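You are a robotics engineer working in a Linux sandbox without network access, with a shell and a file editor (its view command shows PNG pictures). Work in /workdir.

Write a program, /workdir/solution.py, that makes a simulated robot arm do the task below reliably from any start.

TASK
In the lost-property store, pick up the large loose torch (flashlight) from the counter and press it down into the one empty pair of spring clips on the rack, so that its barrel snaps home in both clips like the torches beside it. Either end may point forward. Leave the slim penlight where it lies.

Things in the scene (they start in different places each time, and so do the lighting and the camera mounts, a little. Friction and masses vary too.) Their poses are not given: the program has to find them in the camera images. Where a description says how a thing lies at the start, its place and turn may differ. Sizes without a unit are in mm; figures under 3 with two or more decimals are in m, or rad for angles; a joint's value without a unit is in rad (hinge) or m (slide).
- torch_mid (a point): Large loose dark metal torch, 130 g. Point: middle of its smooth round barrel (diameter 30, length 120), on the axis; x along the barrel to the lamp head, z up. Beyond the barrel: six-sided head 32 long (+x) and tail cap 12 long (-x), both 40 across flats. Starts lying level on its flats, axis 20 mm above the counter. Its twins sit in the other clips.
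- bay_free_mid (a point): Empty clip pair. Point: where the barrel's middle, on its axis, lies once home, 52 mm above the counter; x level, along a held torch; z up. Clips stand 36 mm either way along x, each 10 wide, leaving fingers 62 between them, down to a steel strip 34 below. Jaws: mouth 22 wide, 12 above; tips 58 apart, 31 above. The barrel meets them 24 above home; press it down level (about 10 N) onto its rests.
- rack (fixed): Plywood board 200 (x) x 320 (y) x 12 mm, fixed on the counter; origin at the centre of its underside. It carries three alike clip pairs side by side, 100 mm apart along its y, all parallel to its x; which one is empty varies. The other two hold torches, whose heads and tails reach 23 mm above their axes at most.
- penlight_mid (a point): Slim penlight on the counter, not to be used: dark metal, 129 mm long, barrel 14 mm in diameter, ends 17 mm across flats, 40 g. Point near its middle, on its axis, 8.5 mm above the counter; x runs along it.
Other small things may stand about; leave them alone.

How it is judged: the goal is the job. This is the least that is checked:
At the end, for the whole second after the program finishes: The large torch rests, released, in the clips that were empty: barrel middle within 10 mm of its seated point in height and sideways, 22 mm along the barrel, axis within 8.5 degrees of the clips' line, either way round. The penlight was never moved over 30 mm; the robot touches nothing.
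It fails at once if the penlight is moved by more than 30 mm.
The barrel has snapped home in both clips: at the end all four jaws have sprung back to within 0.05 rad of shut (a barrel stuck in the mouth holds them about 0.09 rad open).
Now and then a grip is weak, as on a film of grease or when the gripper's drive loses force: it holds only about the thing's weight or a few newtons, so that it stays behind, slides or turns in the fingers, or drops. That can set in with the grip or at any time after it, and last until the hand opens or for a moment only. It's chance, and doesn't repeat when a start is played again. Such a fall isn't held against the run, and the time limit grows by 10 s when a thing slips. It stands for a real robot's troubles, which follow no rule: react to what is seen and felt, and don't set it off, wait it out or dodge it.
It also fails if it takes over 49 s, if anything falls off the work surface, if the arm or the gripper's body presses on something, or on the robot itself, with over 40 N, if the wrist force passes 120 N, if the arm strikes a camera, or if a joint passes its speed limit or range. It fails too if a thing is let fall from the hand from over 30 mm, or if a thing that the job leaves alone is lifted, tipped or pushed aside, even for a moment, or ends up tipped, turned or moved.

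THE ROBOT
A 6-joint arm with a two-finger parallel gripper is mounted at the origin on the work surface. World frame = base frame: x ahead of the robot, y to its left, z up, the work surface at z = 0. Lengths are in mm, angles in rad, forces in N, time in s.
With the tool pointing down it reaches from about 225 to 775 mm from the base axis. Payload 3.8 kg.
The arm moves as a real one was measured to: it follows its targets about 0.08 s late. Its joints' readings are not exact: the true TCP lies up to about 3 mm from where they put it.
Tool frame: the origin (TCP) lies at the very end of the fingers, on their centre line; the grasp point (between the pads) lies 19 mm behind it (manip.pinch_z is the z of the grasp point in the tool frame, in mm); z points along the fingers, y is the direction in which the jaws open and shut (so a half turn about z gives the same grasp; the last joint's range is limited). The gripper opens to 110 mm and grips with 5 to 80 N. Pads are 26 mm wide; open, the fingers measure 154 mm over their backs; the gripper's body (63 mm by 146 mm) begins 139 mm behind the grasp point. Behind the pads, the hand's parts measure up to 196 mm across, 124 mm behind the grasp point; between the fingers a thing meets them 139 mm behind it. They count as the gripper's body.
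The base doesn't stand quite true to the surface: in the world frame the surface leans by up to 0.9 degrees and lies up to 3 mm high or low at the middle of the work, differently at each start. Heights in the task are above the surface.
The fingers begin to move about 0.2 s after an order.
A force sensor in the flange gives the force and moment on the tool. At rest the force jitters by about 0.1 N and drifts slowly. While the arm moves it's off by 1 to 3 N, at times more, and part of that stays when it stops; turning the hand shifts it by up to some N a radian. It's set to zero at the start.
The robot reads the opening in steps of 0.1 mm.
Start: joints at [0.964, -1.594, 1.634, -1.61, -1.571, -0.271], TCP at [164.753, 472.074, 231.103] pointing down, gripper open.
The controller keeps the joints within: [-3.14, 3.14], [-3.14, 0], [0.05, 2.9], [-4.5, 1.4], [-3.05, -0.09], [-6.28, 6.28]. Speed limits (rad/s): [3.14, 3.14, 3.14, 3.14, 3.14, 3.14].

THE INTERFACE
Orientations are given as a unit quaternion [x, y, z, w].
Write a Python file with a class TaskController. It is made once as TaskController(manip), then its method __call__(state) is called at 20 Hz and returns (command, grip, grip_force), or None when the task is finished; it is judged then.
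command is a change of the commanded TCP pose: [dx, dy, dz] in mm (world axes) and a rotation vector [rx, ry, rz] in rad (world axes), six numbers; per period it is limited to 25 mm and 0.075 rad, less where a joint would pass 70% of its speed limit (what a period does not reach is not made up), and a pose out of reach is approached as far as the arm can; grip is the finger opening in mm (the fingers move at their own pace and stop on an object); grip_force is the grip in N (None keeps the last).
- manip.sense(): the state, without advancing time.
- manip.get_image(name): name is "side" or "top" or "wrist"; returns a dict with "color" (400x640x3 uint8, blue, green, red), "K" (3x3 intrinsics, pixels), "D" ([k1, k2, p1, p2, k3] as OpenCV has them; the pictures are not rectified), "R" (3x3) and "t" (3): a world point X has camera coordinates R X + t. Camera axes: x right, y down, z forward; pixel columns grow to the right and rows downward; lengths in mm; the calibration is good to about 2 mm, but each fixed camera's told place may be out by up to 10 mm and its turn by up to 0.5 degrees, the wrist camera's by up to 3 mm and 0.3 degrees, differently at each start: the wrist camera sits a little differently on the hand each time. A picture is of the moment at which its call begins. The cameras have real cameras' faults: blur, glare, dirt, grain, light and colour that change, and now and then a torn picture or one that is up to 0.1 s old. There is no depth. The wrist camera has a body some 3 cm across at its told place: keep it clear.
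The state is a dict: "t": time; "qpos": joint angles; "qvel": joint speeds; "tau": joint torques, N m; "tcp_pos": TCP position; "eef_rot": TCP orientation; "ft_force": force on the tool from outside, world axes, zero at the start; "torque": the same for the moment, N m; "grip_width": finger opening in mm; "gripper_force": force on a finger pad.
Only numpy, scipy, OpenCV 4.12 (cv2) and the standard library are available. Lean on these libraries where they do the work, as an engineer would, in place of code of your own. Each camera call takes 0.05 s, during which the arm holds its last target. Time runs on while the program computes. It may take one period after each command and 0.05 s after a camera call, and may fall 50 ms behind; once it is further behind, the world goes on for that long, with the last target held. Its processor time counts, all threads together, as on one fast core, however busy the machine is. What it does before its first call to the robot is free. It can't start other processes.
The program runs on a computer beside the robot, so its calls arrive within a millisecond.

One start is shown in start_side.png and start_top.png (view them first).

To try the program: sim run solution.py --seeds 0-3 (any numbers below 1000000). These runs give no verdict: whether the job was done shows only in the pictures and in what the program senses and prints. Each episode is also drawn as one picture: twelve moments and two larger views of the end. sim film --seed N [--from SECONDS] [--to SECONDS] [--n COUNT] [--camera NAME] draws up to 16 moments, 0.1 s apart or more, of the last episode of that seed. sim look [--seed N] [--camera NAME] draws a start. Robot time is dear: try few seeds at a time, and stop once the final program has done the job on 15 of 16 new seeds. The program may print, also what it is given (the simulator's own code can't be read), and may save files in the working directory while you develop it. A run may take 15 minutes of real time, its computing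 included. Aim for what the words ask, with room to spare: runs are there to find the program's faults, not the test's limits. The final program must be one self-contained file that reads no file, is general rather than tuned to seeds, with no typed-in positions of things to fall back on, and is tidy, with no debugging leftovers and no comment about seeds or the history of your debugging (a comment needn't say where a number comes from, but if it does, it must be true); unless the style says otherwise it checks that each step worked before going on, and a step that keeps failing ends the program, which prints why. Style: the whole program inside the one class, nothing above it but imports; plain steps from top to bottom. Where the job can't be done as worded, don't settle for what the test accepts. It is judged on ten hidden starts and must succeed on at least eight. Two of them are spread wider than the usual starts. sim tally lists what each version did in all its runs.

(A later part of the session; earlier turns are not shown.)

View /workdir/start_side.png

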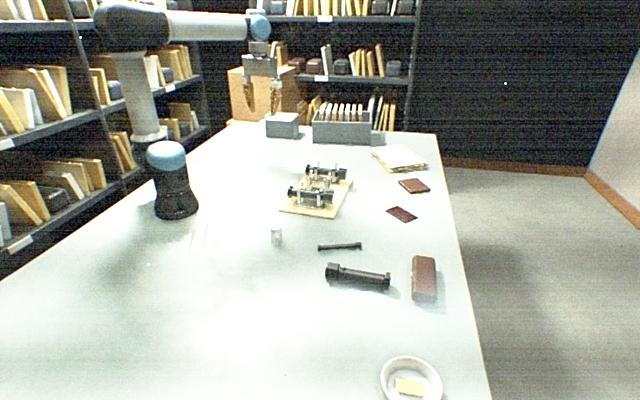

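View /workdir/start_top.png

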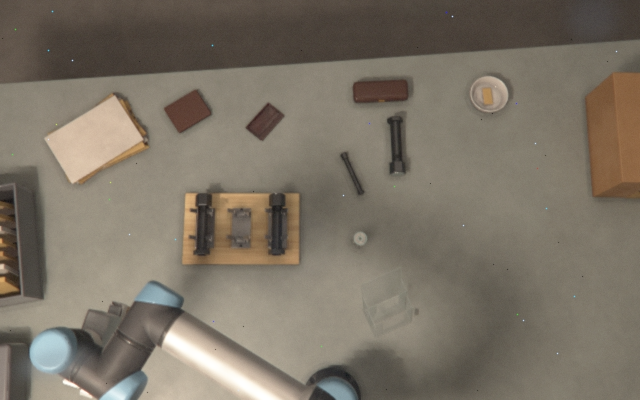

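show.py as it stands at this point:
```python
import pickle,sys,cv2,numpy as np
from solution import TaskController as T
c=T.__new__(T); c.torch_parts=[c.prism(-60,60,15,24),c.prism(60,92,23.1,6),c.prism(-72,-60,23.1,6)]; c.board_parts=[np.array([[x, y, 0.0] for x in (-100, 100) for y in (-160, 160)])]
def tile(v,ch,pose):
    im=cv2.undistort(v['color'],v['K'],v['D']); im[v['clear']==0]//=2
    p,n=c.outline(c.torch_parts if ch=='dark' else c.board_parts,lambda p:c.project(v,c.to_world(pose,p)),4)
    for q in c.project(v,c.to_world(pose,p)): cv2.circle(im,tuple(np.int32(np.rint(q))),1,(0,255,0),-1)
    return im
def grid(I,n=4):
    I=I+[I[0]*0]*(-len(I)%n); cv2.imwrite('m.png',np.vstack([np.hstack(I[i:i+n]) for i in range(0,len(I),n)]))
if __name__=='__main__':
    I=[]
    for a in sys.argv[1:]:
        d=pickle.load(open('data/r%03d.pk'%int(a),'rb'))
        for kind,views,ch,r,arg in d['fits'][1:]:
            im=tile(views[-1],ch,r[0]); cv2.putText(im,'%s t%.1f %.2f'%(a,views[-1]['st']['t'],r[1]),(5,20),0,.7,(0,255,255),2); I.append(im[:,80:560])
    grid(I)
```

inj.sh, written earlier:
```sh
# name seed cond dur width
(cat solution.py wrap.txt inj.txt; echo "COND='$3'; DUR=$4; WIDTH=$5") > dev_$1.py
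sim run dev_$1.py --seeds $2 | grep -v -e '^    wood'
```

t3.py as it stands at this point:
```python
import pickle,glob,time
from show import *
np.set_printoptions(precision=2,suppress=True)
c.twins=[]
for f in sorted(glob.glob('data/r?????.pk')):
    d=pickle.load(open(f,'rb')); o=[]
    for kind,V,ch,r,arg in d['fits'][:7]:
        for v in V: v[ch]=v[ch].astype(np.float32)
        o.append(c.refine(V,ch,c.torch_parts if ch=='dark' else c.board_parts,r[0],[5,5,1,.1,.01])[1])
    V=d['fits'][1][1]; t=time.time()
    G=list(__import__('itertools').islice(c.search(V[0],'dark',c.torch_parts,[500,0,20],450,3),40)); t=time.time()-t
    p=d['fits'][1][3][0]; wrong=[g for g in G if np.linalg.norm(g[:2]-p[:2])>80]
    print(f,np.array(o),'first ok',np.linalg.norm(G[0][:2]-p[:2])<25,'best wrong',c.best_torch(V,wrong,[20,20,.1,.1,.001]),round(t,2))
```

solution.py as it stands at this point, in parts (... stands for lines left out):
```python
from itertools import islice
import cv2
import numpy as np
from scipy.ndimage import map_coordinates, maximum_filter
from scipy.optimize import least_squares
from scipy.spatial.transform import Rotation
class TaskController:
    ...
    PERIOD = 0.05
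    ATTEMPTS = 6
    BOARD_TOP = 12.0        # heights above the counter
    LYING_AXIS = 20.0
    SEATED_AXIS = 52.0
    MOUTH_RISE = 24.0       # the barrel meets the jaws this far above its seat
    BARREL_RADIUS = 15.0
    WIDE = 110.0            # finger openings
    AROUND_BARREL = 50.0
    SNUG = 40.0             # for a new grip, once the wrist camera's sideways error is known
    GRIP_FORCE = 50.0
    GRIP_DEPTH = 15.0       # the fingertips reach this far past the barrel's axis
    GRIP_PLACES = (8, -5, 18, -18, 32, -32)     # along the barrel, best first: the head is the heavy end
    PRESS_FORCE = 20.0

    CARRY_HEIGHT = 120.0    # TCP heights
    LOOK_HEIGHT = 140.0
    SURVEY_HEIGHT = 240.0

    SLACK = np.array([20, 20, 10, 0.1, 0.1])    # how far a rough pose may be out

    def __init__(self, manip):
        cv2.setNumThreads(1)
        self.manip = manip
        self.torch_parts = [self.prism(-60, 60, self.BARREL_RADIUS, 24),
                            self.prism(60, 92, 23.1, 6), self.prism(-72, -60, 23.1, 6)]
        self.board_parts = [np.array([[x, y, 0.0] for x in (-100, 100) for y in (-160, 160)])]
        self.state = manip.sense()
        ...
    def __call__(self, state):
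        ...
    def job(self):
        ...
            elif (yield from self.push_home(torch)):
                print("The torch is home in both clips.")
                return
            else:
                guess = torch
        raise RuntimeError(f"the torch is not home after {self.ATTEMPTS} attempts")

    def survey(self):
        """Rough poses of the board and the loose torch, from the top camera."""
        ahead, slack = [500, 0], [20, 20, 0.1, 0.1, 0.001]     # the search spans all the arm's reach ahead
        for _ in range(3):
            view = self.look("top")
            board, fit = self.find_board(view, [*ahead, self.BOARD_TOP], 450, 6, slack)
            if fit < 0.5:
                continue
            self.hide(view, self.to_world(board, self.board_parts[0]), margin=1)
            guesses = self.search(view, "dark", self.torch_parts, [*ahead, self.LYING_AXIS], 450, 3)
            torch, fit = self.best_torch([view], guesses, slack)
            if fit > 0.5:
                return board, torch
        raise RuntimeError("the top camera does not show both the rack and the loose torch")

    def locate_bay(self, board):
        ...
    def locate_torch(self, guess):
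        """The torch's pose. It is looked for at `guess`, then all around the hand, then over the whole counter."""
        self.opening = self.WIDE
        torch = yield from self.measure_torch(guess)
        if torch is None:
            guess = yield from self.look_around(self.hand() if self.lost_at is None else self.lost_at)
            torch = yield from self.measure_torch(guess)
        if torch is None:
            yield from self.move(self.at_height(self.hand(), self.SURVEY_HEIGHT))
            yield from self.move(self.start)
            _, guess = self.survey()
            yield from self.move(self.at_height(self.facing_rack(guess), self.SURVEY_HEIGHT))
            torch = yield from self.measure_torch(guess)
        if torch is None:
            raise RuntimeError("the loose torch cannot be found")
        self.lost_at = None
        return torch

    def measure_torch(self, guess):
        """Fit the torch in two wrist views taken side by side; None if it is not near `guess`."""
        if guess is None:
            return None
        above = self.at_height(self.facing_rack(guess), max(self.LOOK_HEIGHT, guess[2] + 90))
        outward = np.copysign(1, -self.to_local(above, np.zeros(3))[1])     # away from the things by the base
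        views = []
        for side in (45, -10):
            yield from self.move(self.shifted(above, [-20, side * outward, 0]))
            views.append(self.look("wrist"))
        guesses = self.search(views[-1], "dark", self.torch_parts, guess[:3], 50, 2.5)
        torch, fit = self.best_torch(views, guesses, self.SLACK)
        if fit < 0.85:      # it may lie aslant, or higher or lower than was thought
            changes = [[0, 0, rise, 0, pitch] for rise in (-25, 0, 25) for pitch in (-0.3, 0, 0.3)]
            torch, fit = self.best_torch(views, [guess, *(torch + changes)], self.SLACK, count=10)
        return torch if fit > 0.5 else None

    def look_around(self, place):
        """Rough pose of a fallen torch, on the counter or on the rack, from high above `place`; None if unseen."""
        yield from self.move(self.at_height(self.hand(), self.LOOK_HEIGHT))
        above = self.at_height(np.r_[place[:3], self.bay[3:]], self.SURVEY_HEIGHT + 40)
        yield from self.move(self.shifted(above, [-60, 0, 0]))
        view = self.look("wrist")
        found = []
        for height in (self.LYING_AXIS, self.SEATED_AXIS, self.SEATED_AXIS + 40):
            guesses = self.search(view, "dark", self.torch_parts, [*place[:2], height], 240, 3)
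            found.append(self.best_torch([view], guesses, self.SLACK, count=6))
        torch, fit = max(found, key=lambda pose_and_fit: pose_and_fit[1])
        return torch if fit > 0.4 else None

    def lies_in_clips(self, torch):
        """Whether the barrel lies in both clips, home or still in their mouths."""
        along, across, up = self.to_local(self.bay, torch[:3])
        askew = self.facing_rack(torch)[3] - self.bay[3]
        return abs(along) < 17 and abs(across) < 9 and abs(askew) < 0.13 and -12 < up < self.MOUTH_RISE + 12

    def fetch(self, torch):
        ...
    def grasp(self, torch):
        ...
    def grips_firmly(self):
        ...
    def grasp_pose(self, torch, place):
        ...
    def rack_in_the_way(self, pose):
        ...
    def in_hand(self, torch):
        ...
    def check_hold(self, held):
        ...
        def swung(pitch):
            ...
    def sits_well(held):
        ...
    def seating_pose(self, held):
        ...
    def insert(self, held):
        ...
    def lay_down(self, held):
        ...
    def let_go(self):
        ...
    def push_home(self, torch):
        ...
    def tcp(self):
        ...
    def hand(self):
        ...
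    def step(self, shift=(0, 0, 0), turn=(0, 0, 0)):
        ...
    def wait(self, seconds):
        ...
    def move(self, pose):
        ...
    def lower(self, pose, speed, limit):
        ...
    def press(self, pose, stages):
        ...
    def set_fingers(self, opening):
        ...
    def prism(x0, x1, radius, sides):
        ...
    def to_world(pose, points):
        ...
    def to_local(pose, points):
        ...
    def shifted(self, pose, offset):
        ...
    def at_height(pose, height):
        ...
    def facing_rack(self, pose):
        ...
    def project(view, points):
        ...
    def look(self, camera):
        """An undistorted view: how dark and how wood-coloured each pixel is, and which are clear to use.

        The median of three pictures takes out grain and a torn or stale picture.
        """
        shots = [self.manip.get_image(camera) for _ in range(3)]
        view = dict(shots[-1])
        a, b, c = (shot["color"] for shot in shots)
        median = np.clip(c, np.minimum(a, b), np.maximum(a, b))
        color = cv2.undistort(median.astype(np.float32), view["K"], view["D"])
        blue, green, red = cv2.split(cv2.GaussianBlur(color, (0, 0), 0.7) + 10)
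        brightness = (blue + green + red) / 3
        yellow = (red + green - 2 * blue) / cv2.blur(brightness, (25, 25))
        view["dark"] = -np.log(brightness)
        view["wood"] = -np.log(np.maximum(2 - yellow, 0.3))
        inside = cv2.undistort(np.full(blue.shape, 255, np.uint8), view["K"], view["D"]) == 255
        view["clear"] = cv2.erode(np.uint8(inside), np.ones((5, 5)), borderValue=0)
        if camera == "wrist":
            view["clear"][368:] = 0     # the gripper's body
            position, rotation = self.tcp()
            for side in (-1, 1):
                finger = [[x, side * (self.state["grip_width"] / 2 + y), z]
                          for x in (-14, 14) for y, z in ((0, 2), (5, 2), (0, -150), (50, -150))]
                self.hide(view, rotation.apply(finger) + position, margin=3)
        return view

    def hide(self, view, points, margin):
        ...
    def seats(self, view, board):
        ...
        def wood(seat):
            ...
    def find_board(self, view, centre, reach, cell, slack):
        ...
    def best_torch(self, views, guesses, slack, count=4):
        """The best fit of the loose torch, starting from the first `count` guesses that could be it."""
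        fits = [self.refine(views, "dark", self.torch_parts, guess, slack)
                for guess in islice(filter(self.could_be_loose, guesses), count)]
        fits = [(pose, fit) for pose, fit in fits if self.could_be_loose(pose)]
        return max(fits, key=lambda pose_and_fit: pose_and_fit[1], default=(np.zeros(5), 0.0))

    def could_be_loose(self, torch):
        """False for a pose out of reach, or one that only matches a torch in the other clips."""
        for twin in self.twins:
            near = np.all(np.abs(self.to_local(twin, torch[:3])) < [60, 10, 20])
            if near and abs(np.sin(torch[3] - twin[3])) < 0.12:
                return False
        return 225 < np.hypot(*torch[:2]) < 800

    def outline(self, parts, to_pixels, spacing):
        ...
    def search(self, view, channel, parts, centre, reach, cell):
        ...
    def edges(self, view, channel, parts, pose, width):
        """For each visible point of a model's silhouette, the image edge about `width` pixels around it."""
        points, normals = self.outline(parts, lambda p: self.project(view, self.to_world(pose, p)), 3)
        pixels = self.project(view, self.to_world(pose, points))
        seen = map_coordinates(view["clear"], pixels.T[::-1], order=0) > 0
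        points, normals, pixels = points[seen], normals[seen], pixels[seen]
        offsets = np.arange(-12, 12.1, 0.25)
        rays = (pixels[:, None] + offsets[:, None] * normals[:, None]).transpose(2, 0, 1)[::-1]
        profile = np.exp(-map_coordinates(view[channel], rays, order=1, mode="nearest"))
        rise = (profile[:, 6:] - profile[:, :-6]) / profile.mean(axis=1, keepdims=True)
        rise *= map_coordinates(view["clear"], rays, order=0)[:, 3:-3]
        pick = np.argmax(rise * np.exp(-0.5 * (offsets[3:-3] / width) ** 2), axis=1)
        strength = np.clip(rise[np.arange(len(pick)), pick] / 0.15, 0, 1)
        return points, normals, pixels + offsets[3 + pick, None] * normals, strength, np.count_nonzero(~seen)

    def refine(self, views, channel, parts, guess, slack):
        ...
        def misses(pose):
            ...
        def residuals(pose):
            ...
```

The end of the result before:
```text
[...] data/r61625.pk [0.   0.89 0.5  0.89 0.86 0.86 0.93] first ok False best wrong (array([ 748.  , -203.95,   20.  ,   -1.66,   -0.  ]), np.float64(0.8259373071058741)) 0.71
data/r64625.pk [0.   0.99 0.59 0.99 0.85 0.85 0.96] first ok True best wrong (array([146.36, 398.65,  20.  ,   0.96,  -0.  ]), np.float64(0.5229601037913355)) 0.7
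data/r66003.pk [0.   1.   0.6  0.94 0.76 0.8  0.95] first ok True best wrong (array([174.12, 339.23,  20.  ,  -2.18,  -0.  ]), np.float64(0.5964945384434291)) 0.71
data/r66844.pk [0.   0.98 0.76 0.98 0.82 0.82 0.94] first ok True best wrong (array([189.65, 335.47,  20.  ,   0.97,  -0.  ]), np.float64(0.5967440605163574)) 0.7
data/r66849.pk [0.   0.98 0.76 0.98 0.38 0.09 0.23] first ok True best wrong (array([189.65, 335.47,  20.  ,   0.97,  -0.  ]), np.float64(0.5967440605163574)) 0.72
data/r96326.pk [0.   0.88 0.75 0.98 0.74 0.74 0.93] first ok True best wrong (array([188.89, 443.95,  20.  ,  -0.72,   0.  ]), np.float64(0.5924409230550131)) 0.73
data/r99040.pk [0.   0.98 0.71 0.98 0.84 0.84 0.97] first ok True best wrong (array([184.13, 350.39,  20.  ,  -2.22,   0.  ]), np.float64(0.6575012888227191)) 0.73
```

```bash
cd /workdir; python3 - <<'E'
import pickle
from show import *
I=[]
for n,p in ((61625,[748,-203.95,20,-1.66,0]),(16692,[722.08,-183.56,20,-1.48,0])):
    d=pickle.load(open('data/r%d.pk'%n,'rb')); v=d['fits'][1][1][0]
    for im in (v['color'],tile(v,'dark',np.array(p)),tile(v,'dark',d['fits'][1][3][0])):
        I.append(cv2.resize(im[70:230,320:480],None,fx=4,fy=4,interpolation=cv2.INTER_CUBIC))
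grid(I,3)
E
```

View /workdir/m.png

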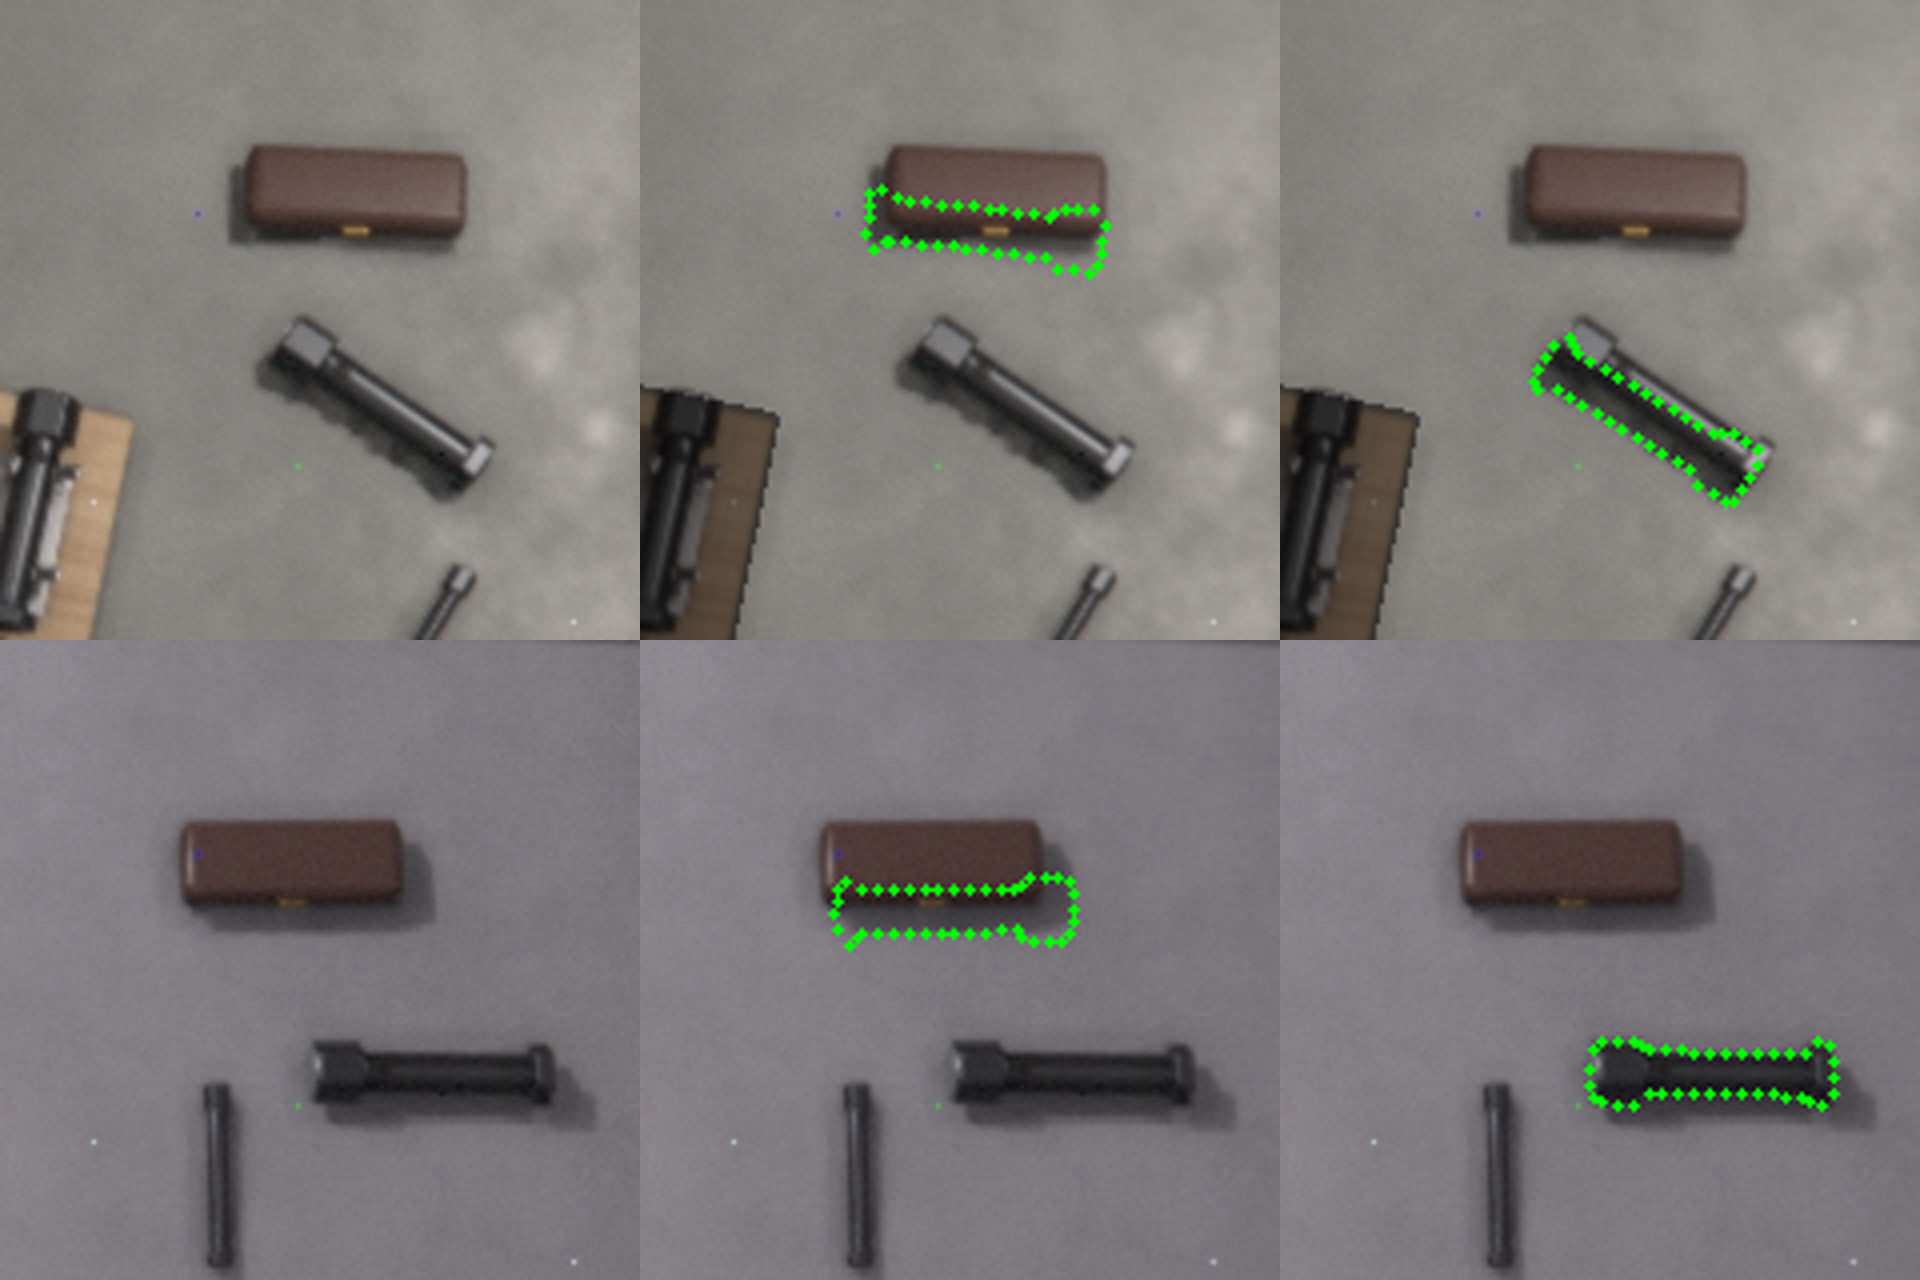

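```bash
cd /workdir; cat > edit3.py <<'E'
s=open('solution.py').read()
def rep(a,b):
    global s
    assert s.count(a)==1,(s.count(a),a); s=s.replace(a,b)
rep("""pose may be out
""","""pose may be out
    EDGE_CONTRAST = {"dark": 0.15, "wood": 0.05}    # a step this large makes a clear edge
""")
rep("pick] / 0.15, 0, 1)","pick] / self.EDGE_CONTRAST[channel], 0, 1)")
rep("""        view["dark"] = -np.log(brightness)
""","""        redness = cv2.blur(red - green * np.median(red[::8, ::8] / green[::8, ::8]), (3, 3))
        view["brown"] = np.uint8(redness > 0.11 * brightness.mean())
        view["dark"] = -np.log(brightness)
""")
rep("""        fits = [(pose, fit) for pose, fit in fits if self.could_be_loose(pose)]
""","""        fits = [(pose, fit * (1 - self.brown_share(views[-1], pose))) for pose, fit in fits if self.could_be_loose(pose)]
""")
rep('''    def could_be_loose(''','''    def brown_share(self, view, torch):
        """The share of a torch's barrel that looks brown, as leather things do and dark metal does not."""
        barrel = [[x, y, 0] for x in range(-60, 61, 10) for y in (-9, 0, 9)]
        pixels = self.project(view, self.to_world(torch, barrel))
        return map_coordinates(view["brown"] & view["clear"], pixels.T[::-1], order=0).mean()

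    def could_be_loose(''')
rep("how dark and how wood-coloured each pixel is, and which are clear to use.","how dark, brown and wood-coloured each pixel is, and which are clear to use.")
open('solution.py','w').write(s)
E
python3 edit3.py; cat > t3.py <<'E'
import pickle,glob,time,itertools
from show import *
np.set_printoptions(precision=2,suppress=True,linewidth=200)
c.twins=[]
class M:
    def get_image(s,n): return s.v
c.manip=M()
def redo(v):
    c.manip.v={k:v[k] for k in ('color','K','D','R','t')}; c.state=v['st']; w=c.look(v['name']); w['st']=v['st']; return w
I=[]
for f in sorted(glob.glob('data/r?????.pk')):
    d=pickle.load(open(f,'rb')); o=[]
    for kind,V,ch,r,arg in d['fits'][:7]:
        V=[redo(v) for v in V]
        o.append(c.refine(V,ch,c.board_parts,r[0],[5,5,1,.1,.01])[1] if ch=='wood' else c.best_torch(V,[r[0]],[5,5,1,.1,.01])[1])
    V=[redo(d['fits'][1][1][0])]; c.hide(V[0],c.to_world(d['fits'][0][3][0],c.board_parts[0]),1)
    G=list(itertools.islice(c.search(V[0],'dark',c.torch_parts,[500,0,20],450,3),40))
    p=d['fits'][1][3][0]; wrong=[g for g in G if np.linalg.norm(g[:2]-p[:2])>80]
    print(f,np.array(o),'rank',[np.linalg.norm(g[:2]-p[:2])<25 for g in G].index(True),'best wrong',*c.best_torch(V,wrong,[20,20,.1,.1,.001]))
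    k=d['fits'][3]; I.append(tile(k[1][0],'dark',k[3][0])[20:280,200:440]); I.append(tile(k[1][1],'dark',k[3][0])[20:280,200:440])
grid(I,8)
E
OMP_NUM_THREADS=1 python3 t3.py
```

View /workdir/m.png

```text
data/r16692.pk [0.93 0.96 0.91 0.98 0.8  0.77 0.94] rank 0 best wrong [ 722.41 -183.35   20.     -1.48    0.  ] 0.7199986630808368
data/r19387.pk [0.94 0.93 0.89 1.   0.81 0.33 0.31] rank 0 best wrong [ 525.59 -310.32   20.      3.03    0.  ] 0.5724195904201932
data/r19391.pk [0.94 0.93 0.89 1.   0.81 0.81 0.94] rank 0 best wrong [ 525.59 -310.32   20.      3.03    0.  ] 0.5724195904201932
data/r20274.pk [0.95 0.99 0.89 0.96 0.8  0.8  0.94] rank 0 best wrong [209.59 335.99  20.     0.97   0.  ] 0.644475635729338
data/r20275.pk [0.95 0.99 0.89 0.96 0.74 0.74 0.82] rank 0 best wrong [209.59 335.99  20.     0.97   0.  ] 0.644475635729338
data/r22798.pk [0.93 0.91 0.89 0.99 0.84 0.95 0.94] rank 0 best wrong [ 65.24 305.25  20.     0.92  -0.  ] 0.4784567931602741
data/r22819.pk [0.93 0.91 0.89 0.98 0.84 0.84 0.93] rank 0 best wrong [ 65.24 305.25  20.     0.92  -0.  ] 0.4784567931602741
data/r36215.pk [0.94 0.99 0.92 1.   0.81 0.81 0.96] rank 0 best wrong [204.98 343.7   20.     0.97  -0.  ] 0.6102169299947804
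data/r60498.pk [0.92 0.75 0.9  0.95 0.73 0.74 0.9 ] rank 0 best wrong [241.09 432.48  20.    -1.81  -0.  ] 0.48483153312436994
data/r61625.pk [0.94 0.88 0.92 0.89 0.86 0.86 0.93] rank 1 best wrong [ 748.16 -203.9    20.     -1.66   -0.  ] 0.5316460253711363
data/r64625.pk [0.93 0.99 0.92 0.99 0.85 0.85 0.96] rank 0 best wrong [146.56 398.95  20.     0.96  -0.  ] 0.5245474124776905
data/r66003.pk [0.94 1.   0.92 0.94 0.77 0.8  0.94] rank 0 best wrong [174.26 339.35  20.    -2.18   0.  ] 0.5965873173304966
data/r66844.pk [0.94 0.97 0.92 0.98 0.82 0.82 0.94] rank 0 best wrong [189.97 335.84  20.     0.97  -0.  ] 0.5928196225847516
data/r66849.pk [0.94 0.97 0.92 0.98 0.41 0.18 0.21] rank 0 best wrong [189.97 335.84  20.     0.97  -0.  ] 0.5928196225847516
data/r96326.pk [0.93 0.88 0.91 0.97 0.74 0.74 0.93] rank 0 best wrong [188.77 444.06  20.    -0.72  -0.  ] 0.5586009979248047
data/r99040.pk [0.94 0.98 0.94 0.98 0.84 0.84 0.95] rank 0 best wrong [184.57 350.82  20.    -2.22  -0.  ] 0.6628427505493164
```

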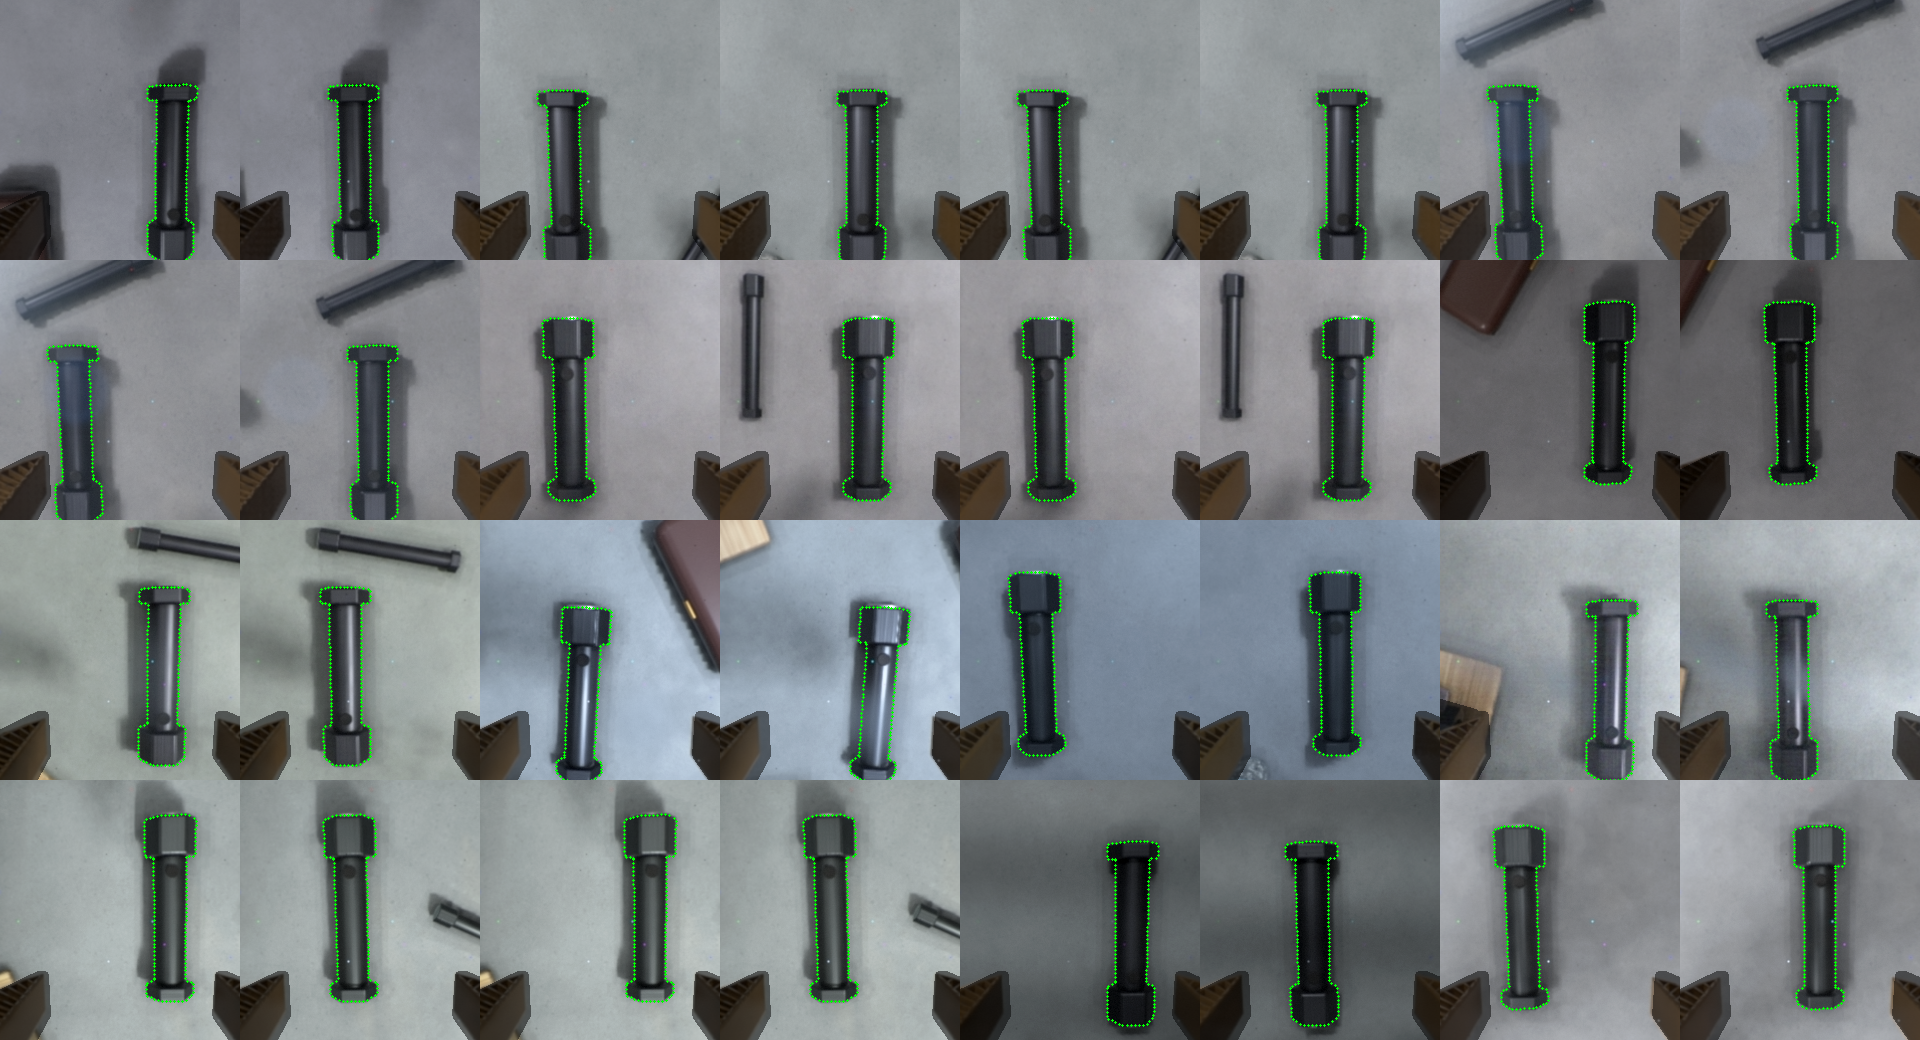

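```bash
cd /workdir; cat > edit4.py <<'E'
s=open('solution.py').read()
def rep(a,b):
    global s
    assert s.count(a)==1,(s.count(a),a); s=s.replace(a,b)
rep('''    def survey(self):
        """Rough poses of the board and the loose torch, from the top camera."""''','''    def survey(self, not_at=None):
        """Rough poses of the board and the loose torch, from the top camera."""''')
rep("""margin=1)
""","""margin=1)
            self.hide(view, self.arm_hull(), margin=1)
            if not_at is not None:
                self.hide(view, self.to_world(not_at, np.vstack(self.torch_parts)), margin=3)
""")
rep("""            guess = yield from self.look_around(self.hand() if self.lost_at is None else self.lost_at)
            torch = yield from self.measure_torch(guess)
""","""            nearby = yield from self.look_around(self.hand() if self.lost_at is None else self.lost_at)
            torch = yield from self.measure_torch(nearby)
""")
rep("_, guess = self.survey()\n            yield","_, guess = self.survey(not_at=guess)\n            yield")
rep("return torch if fit > 0.5 else None","return torch if fit > 0.6 else None")
rep('''    def hide(''','''    def arm_hull(self):
        """Points around the arm, from its base to above the hand."""
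        hand = self.hand()
        reach, bearing = np.hypot(*hand[:2]), np.arctan2(hand[1], hand[0])
        box = [[x, y, z] for x, z in ((-90, 0), (-90, 600), (reach, hand[2]), (reach, hand[2] + 400))
               for y in (-170, 100)]
        return self.to_world(np.r_[0, 0, 0, bearing, 0], box)

    def hide(''')
open('solution.py','w').write(s)
E
python3 edit4.py; python3 - <<'E'
import pickle
from show import *
I=[]
for n in (16692,99040,7581,20274):
    try: d=pickle.load(open('data/r%d.pk'%n,'rb'))
    except: d=pickle.load(open('data/r7581.pk','rb'))
    v=d['fits'][1][1][0]; c.state=v['st']; c.hide(v,c.arm_hull(),1); I.append(tile(v,'dark',d['fits'][1][3][0]))
grid(I,2)
E
sed -i "s|^    t0=None|    t0=None\n    def __init__(s,m):\n        super().__init__(m); s.GRIP_PLACES=PLACES or s.GRIP_PLACES|; s|s.t0=st\['t'\];|s.t0=st['t']; s.GRIP_PLACES=Base.GRIP_PLACES;|" inj.txt
sed -i 's|WIDTH=$5|WIDTH=$5; PLACES=${6:-None}|' inj.sh
bash inj.sh b 13 'd<220' 0.3 36 ; bash inj.sh e 4 'p[2]>30' 0.9 29.2 '(-25,)'; bash inj.sh f 6 'd<130' 0.3 36
```

View /workdir/m.png

```text
seed 13: ran (29.64 s, 5.44 s of it while the program computed)
  peaks (forces smoothed over 0.04 s; joint_speed as a share of its limit): {'wrist_N': 3.61, 'joint_speed': 0.37}
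  printed:
    0.0 find top wood [626.87 284.78  12.    -0.1   -0.  ] 0.94
    0.0 find top dark [ 560.83 -149.94   20.     -2.72    0.  ] 0.93
    3.3 find wrist wood [619.41 277.55  12.47  -0.08  -0.  ] 0.89
    6.5 find wrist dark [ 551.63 -157.58   18.78   -2.71   -0.03] 1.00
    10.4 find wrist dark [ 551.24 -157.98  134.69    3.57   -0.04] 0.81
       held [ 7.51 -0.26 14.73  3.14 -0.04] 26.75 49.926444478332996 [-0.01 -0.02  0.03]
    INJECT 11.4667 [578.72  61.39 119.91]
       held [ 7.51 -0.26 14.73  3.14 -0.04] 0.428 0.0 [-0.01 -0.01  0.06]
    The torch fell on the way.
    13.9 find wrist dark [640.81 383.06  28.93  -0.07   0.06] 0.89
    13.9 find wrist dark [597.52 176.66  61.78   2.84   0.1 ] 0.83
    13.9 find wrist dark [604.99 179.47  87.05   2.83  -0.01] 0.84
    17.3 find wrist dark [634.53 359.74  47.09  -0.05  -0.19] 0.48
    17.3 find wrist dark [634.4  362.36  43.76  -0.09  -0.27] 0.56
    21.0 find top wood [626.7  284.69  12.    -0.1   -0.  ] 0.94
    21.0 find top dark [ 525.67 -310.34   20.      3.03    0.  ] 0.55
    27.5 find wrist dark [ 523.49 -319.63  -21.61    3.07    0.01] 0.50
    27.5 find wrist dark [ 524.56 -323.18  -51.86    3.03    0.5 ] 0.56
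    Giving up: the loose torch cannot be found.
    data/r19410.pk
seed 13 drawn, picture: /workdir/pics/film_25_13.png
1 run
seed 4: ran (32.82 s, 2.42 s of it while the program computed)
  peaks (forces smoothed over 0.04 s; joint_speed as a share of its limit): {'wrist_N': 20.42, 'joint_speed': 0.29}
  printed:
    0.0 find top wood [552.99 110.76  12.    -0.18   0.  ] 0.94
    0.0 find top dark [ 589.59 -225.18   20.     -0.49    0.  ] 0.97
    3.5 find wrist wood [566.84 113.41  10.92   2.99  -0.  ] 0.92
    6.1 find wrist dark [ 604.55 -226.79   19.26   -0.47    0.02] 0.98
    INJECT 9.3583 [ 581.89 -215.26   37.25]
    9.9 find wrist dark [ 603.49 -225.52  129.61   -0.46    0.16] 0.33
    9.9 find wrist dark [ 593.31 -219.41  111.44   -0.46    0.99] 0.84
       held [11.8   1.48 -8.43  0.    0.99] 29.318 4.032561121566687 [ 0.03 -0.11  0.03]
    The torch is badly held: laying it down for a new grip.
    13.2 stopped 65.1 [-0.04  4.73  9.14]
    17.8 find wrist dark [ 580.23 -213.15   19.14   -0.47    0.02] 0.97
    21.6 find wrist dark [ 580.2  -211.61  135.85   -0.47    0.02] 0.82
       held [-8.86  1.5  15.88  0.    0.02] 26.75 50.00122499477584 [ 0.1  -0.02  0.05]
    23.3 find wrist dark [566.7  113.45 135.64  -0.15   0.02] 0.83
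       held [-8.88  1.45 15.78  0.    0.02] 26.75 50.001222199061885 [0.07 0.01 0.03]
    25.9 stopped 8.8 [-1.05  2.01 13.26]
    28.7 find wrist dark [567.31 112.79  50.17  -0.16   0.03] 0.95
    30.8 stopped 15.5 [-2.09  4.47 19.57]
    The torch is home in both clips.
    data/r66838.pk
seed 4 drawn, picture: /workdir/pics/film_26_4.png
1 run
seed 6: ran (27.04 s, 7.04 s of it while the program computed)
  peaks (forces smoothed over 0.04 s; joint_speed as a share of its limit): {'wrist_N': 3.49, 'joint_speed': 0.27}
  printed:
    0.0 find top wood [654.94  67.52  12.    -0.04  -0.  ] 0.93
    0.0 find top dark [ 447.28 -102.66   20.      1.82    0.  ] 1.00
    3.7 find wrist wood [662.52  73.11  13.33  -0.04   0.  ] 0.92
    6.6 find wrist dark [450.96 -98.55  22.17   1.83  -0.03] 0.94
    10.4 find wrist dark [451.29 -97.37 136.04   1.83  -0.03] 0.77
       held [ 6.99  0.68 16.07  3.14 -0.03] 26.75 49.88783914013766 [-0.21  0.02 -0.21]
    INJECT 11.5167 [586.78  81.81 119.98]
       held [ 6.99  0.68 16.07  3.14 -0.03] 0.535 0.15264819455524048 [-0.21  0.03 -0.12]
    The torch fell on the way.
    13.7 find wrist dark [658.93 -41.56  25.5   -0.02  -0.02] 0.88
    13.7 find wrist dark [562.28 164.63  35.32   0.16  -0.34] 0.78
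    13.7 find wrist dark [762.87 159.61 102.11  -1.61  -0.  ] 0.31
    17.4 find wrist dark [650.95 -49.17  44.93  -0.03  -0.04] 0.19
    17.4 find wrist dark [655.68 -38.22  17.93   0.09  -0.12] 0.36
    22.0 find top wood [654.9   67.5   12.    -0.04   0.  ] 0.90
    22.0 find top dark [  65.17 -441.47   20.     -1.48   -0.  ] 0.04
    22.0 find top wood [654.88  67.45  12.    -0.04   0.  ] 0.92
    22.0 find top dark [ 557.79 -307.3    20.     -0.4    -0.  ] 0.46
    22.0 find top wood [654.87  67.56  12.    -0.04   0.  ] 0.94
    22.0 find top dark [ 557.77 -307.24   20.     -0.4    -0.  ] 0.46
    Giving up: the top camera does not show both the rack and the loose torch.
    data/r66078.pk
seed 6 drawn, picture: /workdir/pics/film_27_6.png
1 run
```

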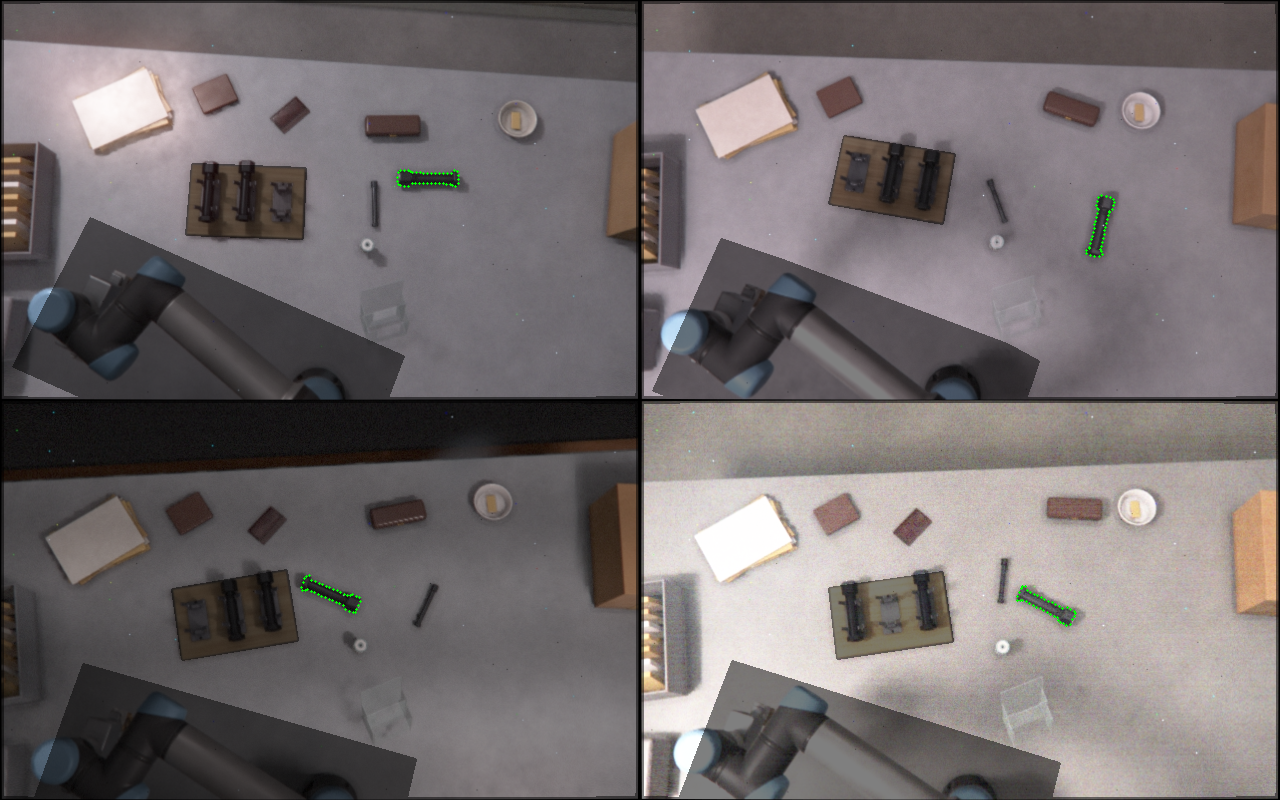

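```bash
cd /workdir; cat > edit5.py <<'E'
s=open('solution.py').read()
def rep(a,b):
    global s
    assert s.count(a)==1,(s.count(a),a); s=s.replace(a,b)
rep('''        outward = np.copysign(1, -self.to_local(above, np.zeros(3))[1])     # away from the things by the base
        views = []
        for side in (45, -10):
            yield from self.move(self.shifted(above, [-20, side * outward, 0]))
            views.append(self.look("wrist"))
''','''        views = yield from self.look_twice(self.shifted(above, [-20, 0, 0]), baseline=55)
''')
rep('''        yield from self.move(self.shifted(above, [-60, 0, 0]))
        view = self.look("wrist")
''','''        views = yield from self.look_twice(self.shifted(above, [-60, 0, 0]), baseline=110)
''')
rep('''self.search(view, "dark", self.torch_parts, [*place[:2], height], 240, 3)
            found.append(self.best_torch([view], guesses, self.SLACK, count=6))''','''self.search(views[-1], "dark", self.torch_parts, [*place[:2], height], 240, 3)
            found.append(self.best_torch(views, guesses, self.SLACK, count=6))''')
rep('''    def lies_in_clips(''','''    def look_twice(self, pose, baseline):
        """Two wrist views: the second from `pose`, the first from beside it, away from the things by the base."""
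        outward = np.copysign(baseline, -self.to_local(pose, np.zeros(3))[1])
        views = []
        for side in (0.8, -0.2):
            yield from self.move(self.shifted(pose, [0, side * outward, 0]))
            views.append(self.look("wrist"))
        return views

    def lies_in_clips(''')
rep("Two wrist views: the second from `pose`, the first from beside it, away from the things by the base.","Two wrist views, `baseline` apart across `pose`, mostly on the side away from the things by the base.")
rep("Fit the torch in two wrist views taken side by side;","The torch's exact pose, from close above;")
rep("return 225 < np.hypot(*torch[:2]) < 800","return 225 < np.hypot(*torch[:2]) < 800 and torch[2] > 0")
rep("False for a pose out of reach, or one","False for a pose out of reach or under the counter, or one")
open('solution.py','w').write(s)
E
python3 edit5.py; bash inj.sh b 13 'd<220' 0.3 36 ;  bash inj.sh f 6 'd<130' 0.3 36; bash inj.sh g 10 'd<150' 0.3 36
```

```text
seed 13: ran (33.42 s, 4.08 s of it while the program computed)
  peaks (forces smoothed over 0.04 s; joint_speed as a share of its limit): {'wrist_N': 23.77, 'joint_speed': 0.37}
  printed:
    0.0 find top wood [626.87 284.78  12.    -0.1   -0.  ] 0.94
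    0.0 find top dark [ 560.83 -149.94   20.     -2.72    0.  ] 0.93
    3.3 find wrist wood [619.36 277.57  12.46  -0.08  -0.  ] 0.89
    6.6 find wrist dark [ 551.63 -157.59   18.79   -2.71   -0.03] 1.00
    10.4 find wrist dark [ 551.28 -157.95  134.72    3.57   -0.04] 0.81
       held [ 7.56 -0.25 14.76  3.14 -0.04] 26.75 49.925648047355935 [-0.01 -0.02  0.04]
    INJECT 11.55 [578.67  61.4  119.91]
       held [ 7.56 -0.25 14.76  3.14 -0.04] 0.428 0.0 [-0.01 -0.    0.06]
    The torch fell on the way.
    15.0 find wrist dark [728.61 289.26  48.16  -1.63   0.11] 0.34
    15.0 find wrist dark [604.36 176.47  85.22  -0.27   0.05] 0.65
    15.0 find wrist dark [604.87 177.    87.48   2.87  -0.04] 0.85
    18.4 find wrist dark [603.08 176.3   86.07   2.88  -0.04] 0.82
    18.4 find wrist dark [603.07 176.22  85.45   2.88  -0.04] 0.83
    22.3 find wrist dark [603.09 176.32 150.77   2.87  -0.05] 0.64
       held [-4.96 -0.13 15.38  3.14 -0.05] 26.75 49.9210842399043 [-0.02 -0.05  0.07]
    23.3 find wrist dark [617.53 277.56 133.59   3.06  -0.04] 0.67
       held [-6.64 -0.36 13.87  3.14 -0.04] 26.75 49.921156470954884 [-0.01 -0.05  0.04]
    26.1 stopped 7.5 [-0.76 -0.97 17.72]
    28.9 find wrist dark [621.5  276.97  52.39   3.06  -0.03] 0.90
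    31.4 stopped 10.0 [-0.24  2.13 17.68]
    The torch is home in both clips.
    data/r19363.pk
seed 13 drawn, picture: /workdir/pics/film_28_13.png
1 run
seed 6: ran (33.3 s, 3.75 s of it while the program computed)
  peaks (forces smoothed over 0.04 s; joint_speed as a share of its limit): {'wrist_N': 22.13, 'joint_speed': 0.7}
  printed:
    0.0 find top wood [654.94  67.52  12.    -0.04  -0.  ] 0.93
    0.0 find top dark [ 447.28 -102.66   20.      1.82    0.  ] 1.00
    3.7 find wrist wood [662.53  73.11  13.33  -0.03   0.  ] 0.92
    6.6 find wrist dark [450.93 -98.54  22.15   1.83  -0.04] 0.95
    10.3 find wrist dark [451.25 -97.33 136.09   1.83  -0.03] 0.76
       held [ 6.95  0.68 16.12  3.14 -0.03] 26.75 49.91576289306977 [-0.21  0.02 -0.21]
    INJECT 11.5 [586.73  81.82 119.97]
       held [ 6.95  0.68 16.12  3.14 -0.03] 0.535 0.1335885767940681 [-0.18  0.02 -0.12]
    The torch fell on the way.
    14.8 find wrist dark [0. 0. 0. 0. 0.] 0.00
    14.8 find wrist dark [565.19 163.83  49.11   0.18  -0.42] 0.75
    14.8 find wrist dark [765.06 156.79  92.1   -1.6    0.04] 0.29
    18.2 find wrist dark [583.28 167.82  57.76  -2.97   0.41] 0.91
    22.6 find wrist dark [590.   169.04 137.54   3.32  -0.01] 0.73
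       held [ 8.1   0.7  17.52  3.14 -0.01] 26.75 50.032909433939494 [-0.1  -0.05 -0.08]
    23.5 find wrist dark [665.98 173.06 137.71   3.11  -0.01] 0.73
       held [ 8.07  0.73 17.86  3.14 -0.01] 26.75 50.03333830536576 [-0.1  -0.06 -0.11]
    26.1 stopped 9.7 [ 0.42 -4.58 13.34]
    28.9 find wrist dark [667.06 172.17  53.52   3.1   -0.04] 0.92
    31.3 stopped 11.9 [-1.73 -1.84 20.24]
    The torch is home in both clips.
    data/r65980.pk
seed 6 drawn, picture: /workdir/pics/film_29_6.png
1 run
seed 10: ran (39.68 s, 3.83 s of it while the program computed)
  peaks (forces smoothed over 0.04 s; joint_speed as a share of its limit): {'wrist_N': 25.33, 'joint_speed': 0.27}
  printed:
    0.0 find top wood [580.18 186.77  12.     2.99  -0.  ] 0.94
    0.0 find top dark [ 447.74 -390.99   20.     -0.24    0.  ] 0.98
    3.2 find wrist wood [586.6  189.9   10.57  -0.12   0.  ] 0.94
    7.4 find wrist dark [ 452.95 -393.27   16.68   -0.23    0.03] 0.98
    11.2 find wrist dark [ 453.99 -389.79  134.64   -0.24    0.04] 0.84
       held [-7.77  3.61 14.66  0.    0.04] 26.75 49.94422782358015 [-0.06  0.07 -0.  ]
    INJECT 13.25 [575.77 141.67 119.93]
       held [-7.77  3.61 14.66  0.    0.04] 0.428 0.0 [-0.02  0.03 -0.  ]
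    The torch fell on the way.
    16.7 find wrist dark [587.42 252.01  30.29  -0.19   0.01] 0.94
    16.7 find wrist dark [587.44 252.07  30.78  -0.19   0.01] 0.94
    16.7 find wrist dark [594.01 249.26  79.09  -0.19   0.2 ] 0.57
    20.2 find wrist dark [586.45 251.49  31.3   -0.19   0.03] 0.95
    22.6 stopped 3.6 [-3.74 -0.64 16.72]
       held [-8.15  3.86 10.23  0.    0.03] 0.428 0.0 [-0.04  0.03 -0.01]
    The torch stayed behind.
    25.5 find wrist dark [591.69 251.54  31.47  -0.13   0.03] 0.93
    28.0 stopped 2.1 [0.08 0.64 8.53]
    29.2 find wrist dark [590.65 252.09 130.05  -0.12   0.04] 0.83
       held [-9.25  3.59 10.07  0.    0.04] 24.823999999999998 50.094452104895026 [-0.04  0.07  0.  ]
    30.0 find wrist dark [599.02 289.18 130.87  -0.12   0.03] 0.84
       held [-9.15  3.6  11.09  0.    0.03] 24.823999999999998 50.09430259204237 [-0.02  0.04  0.  ]
    32.6 stopped 9.3 [-2.14 -2.34 15.09]
    35.3 find wrist dark [599.7  287.26  51.66  -0.13   0.02] 0.96
    37.7 stopped 13.1 [-0.95  2.58 18.02]
    The torch is home in both clips.
    data/r99040.pk
seed 10 drawn, picture: /workdir/pics/film_30_10.png
1 run
```

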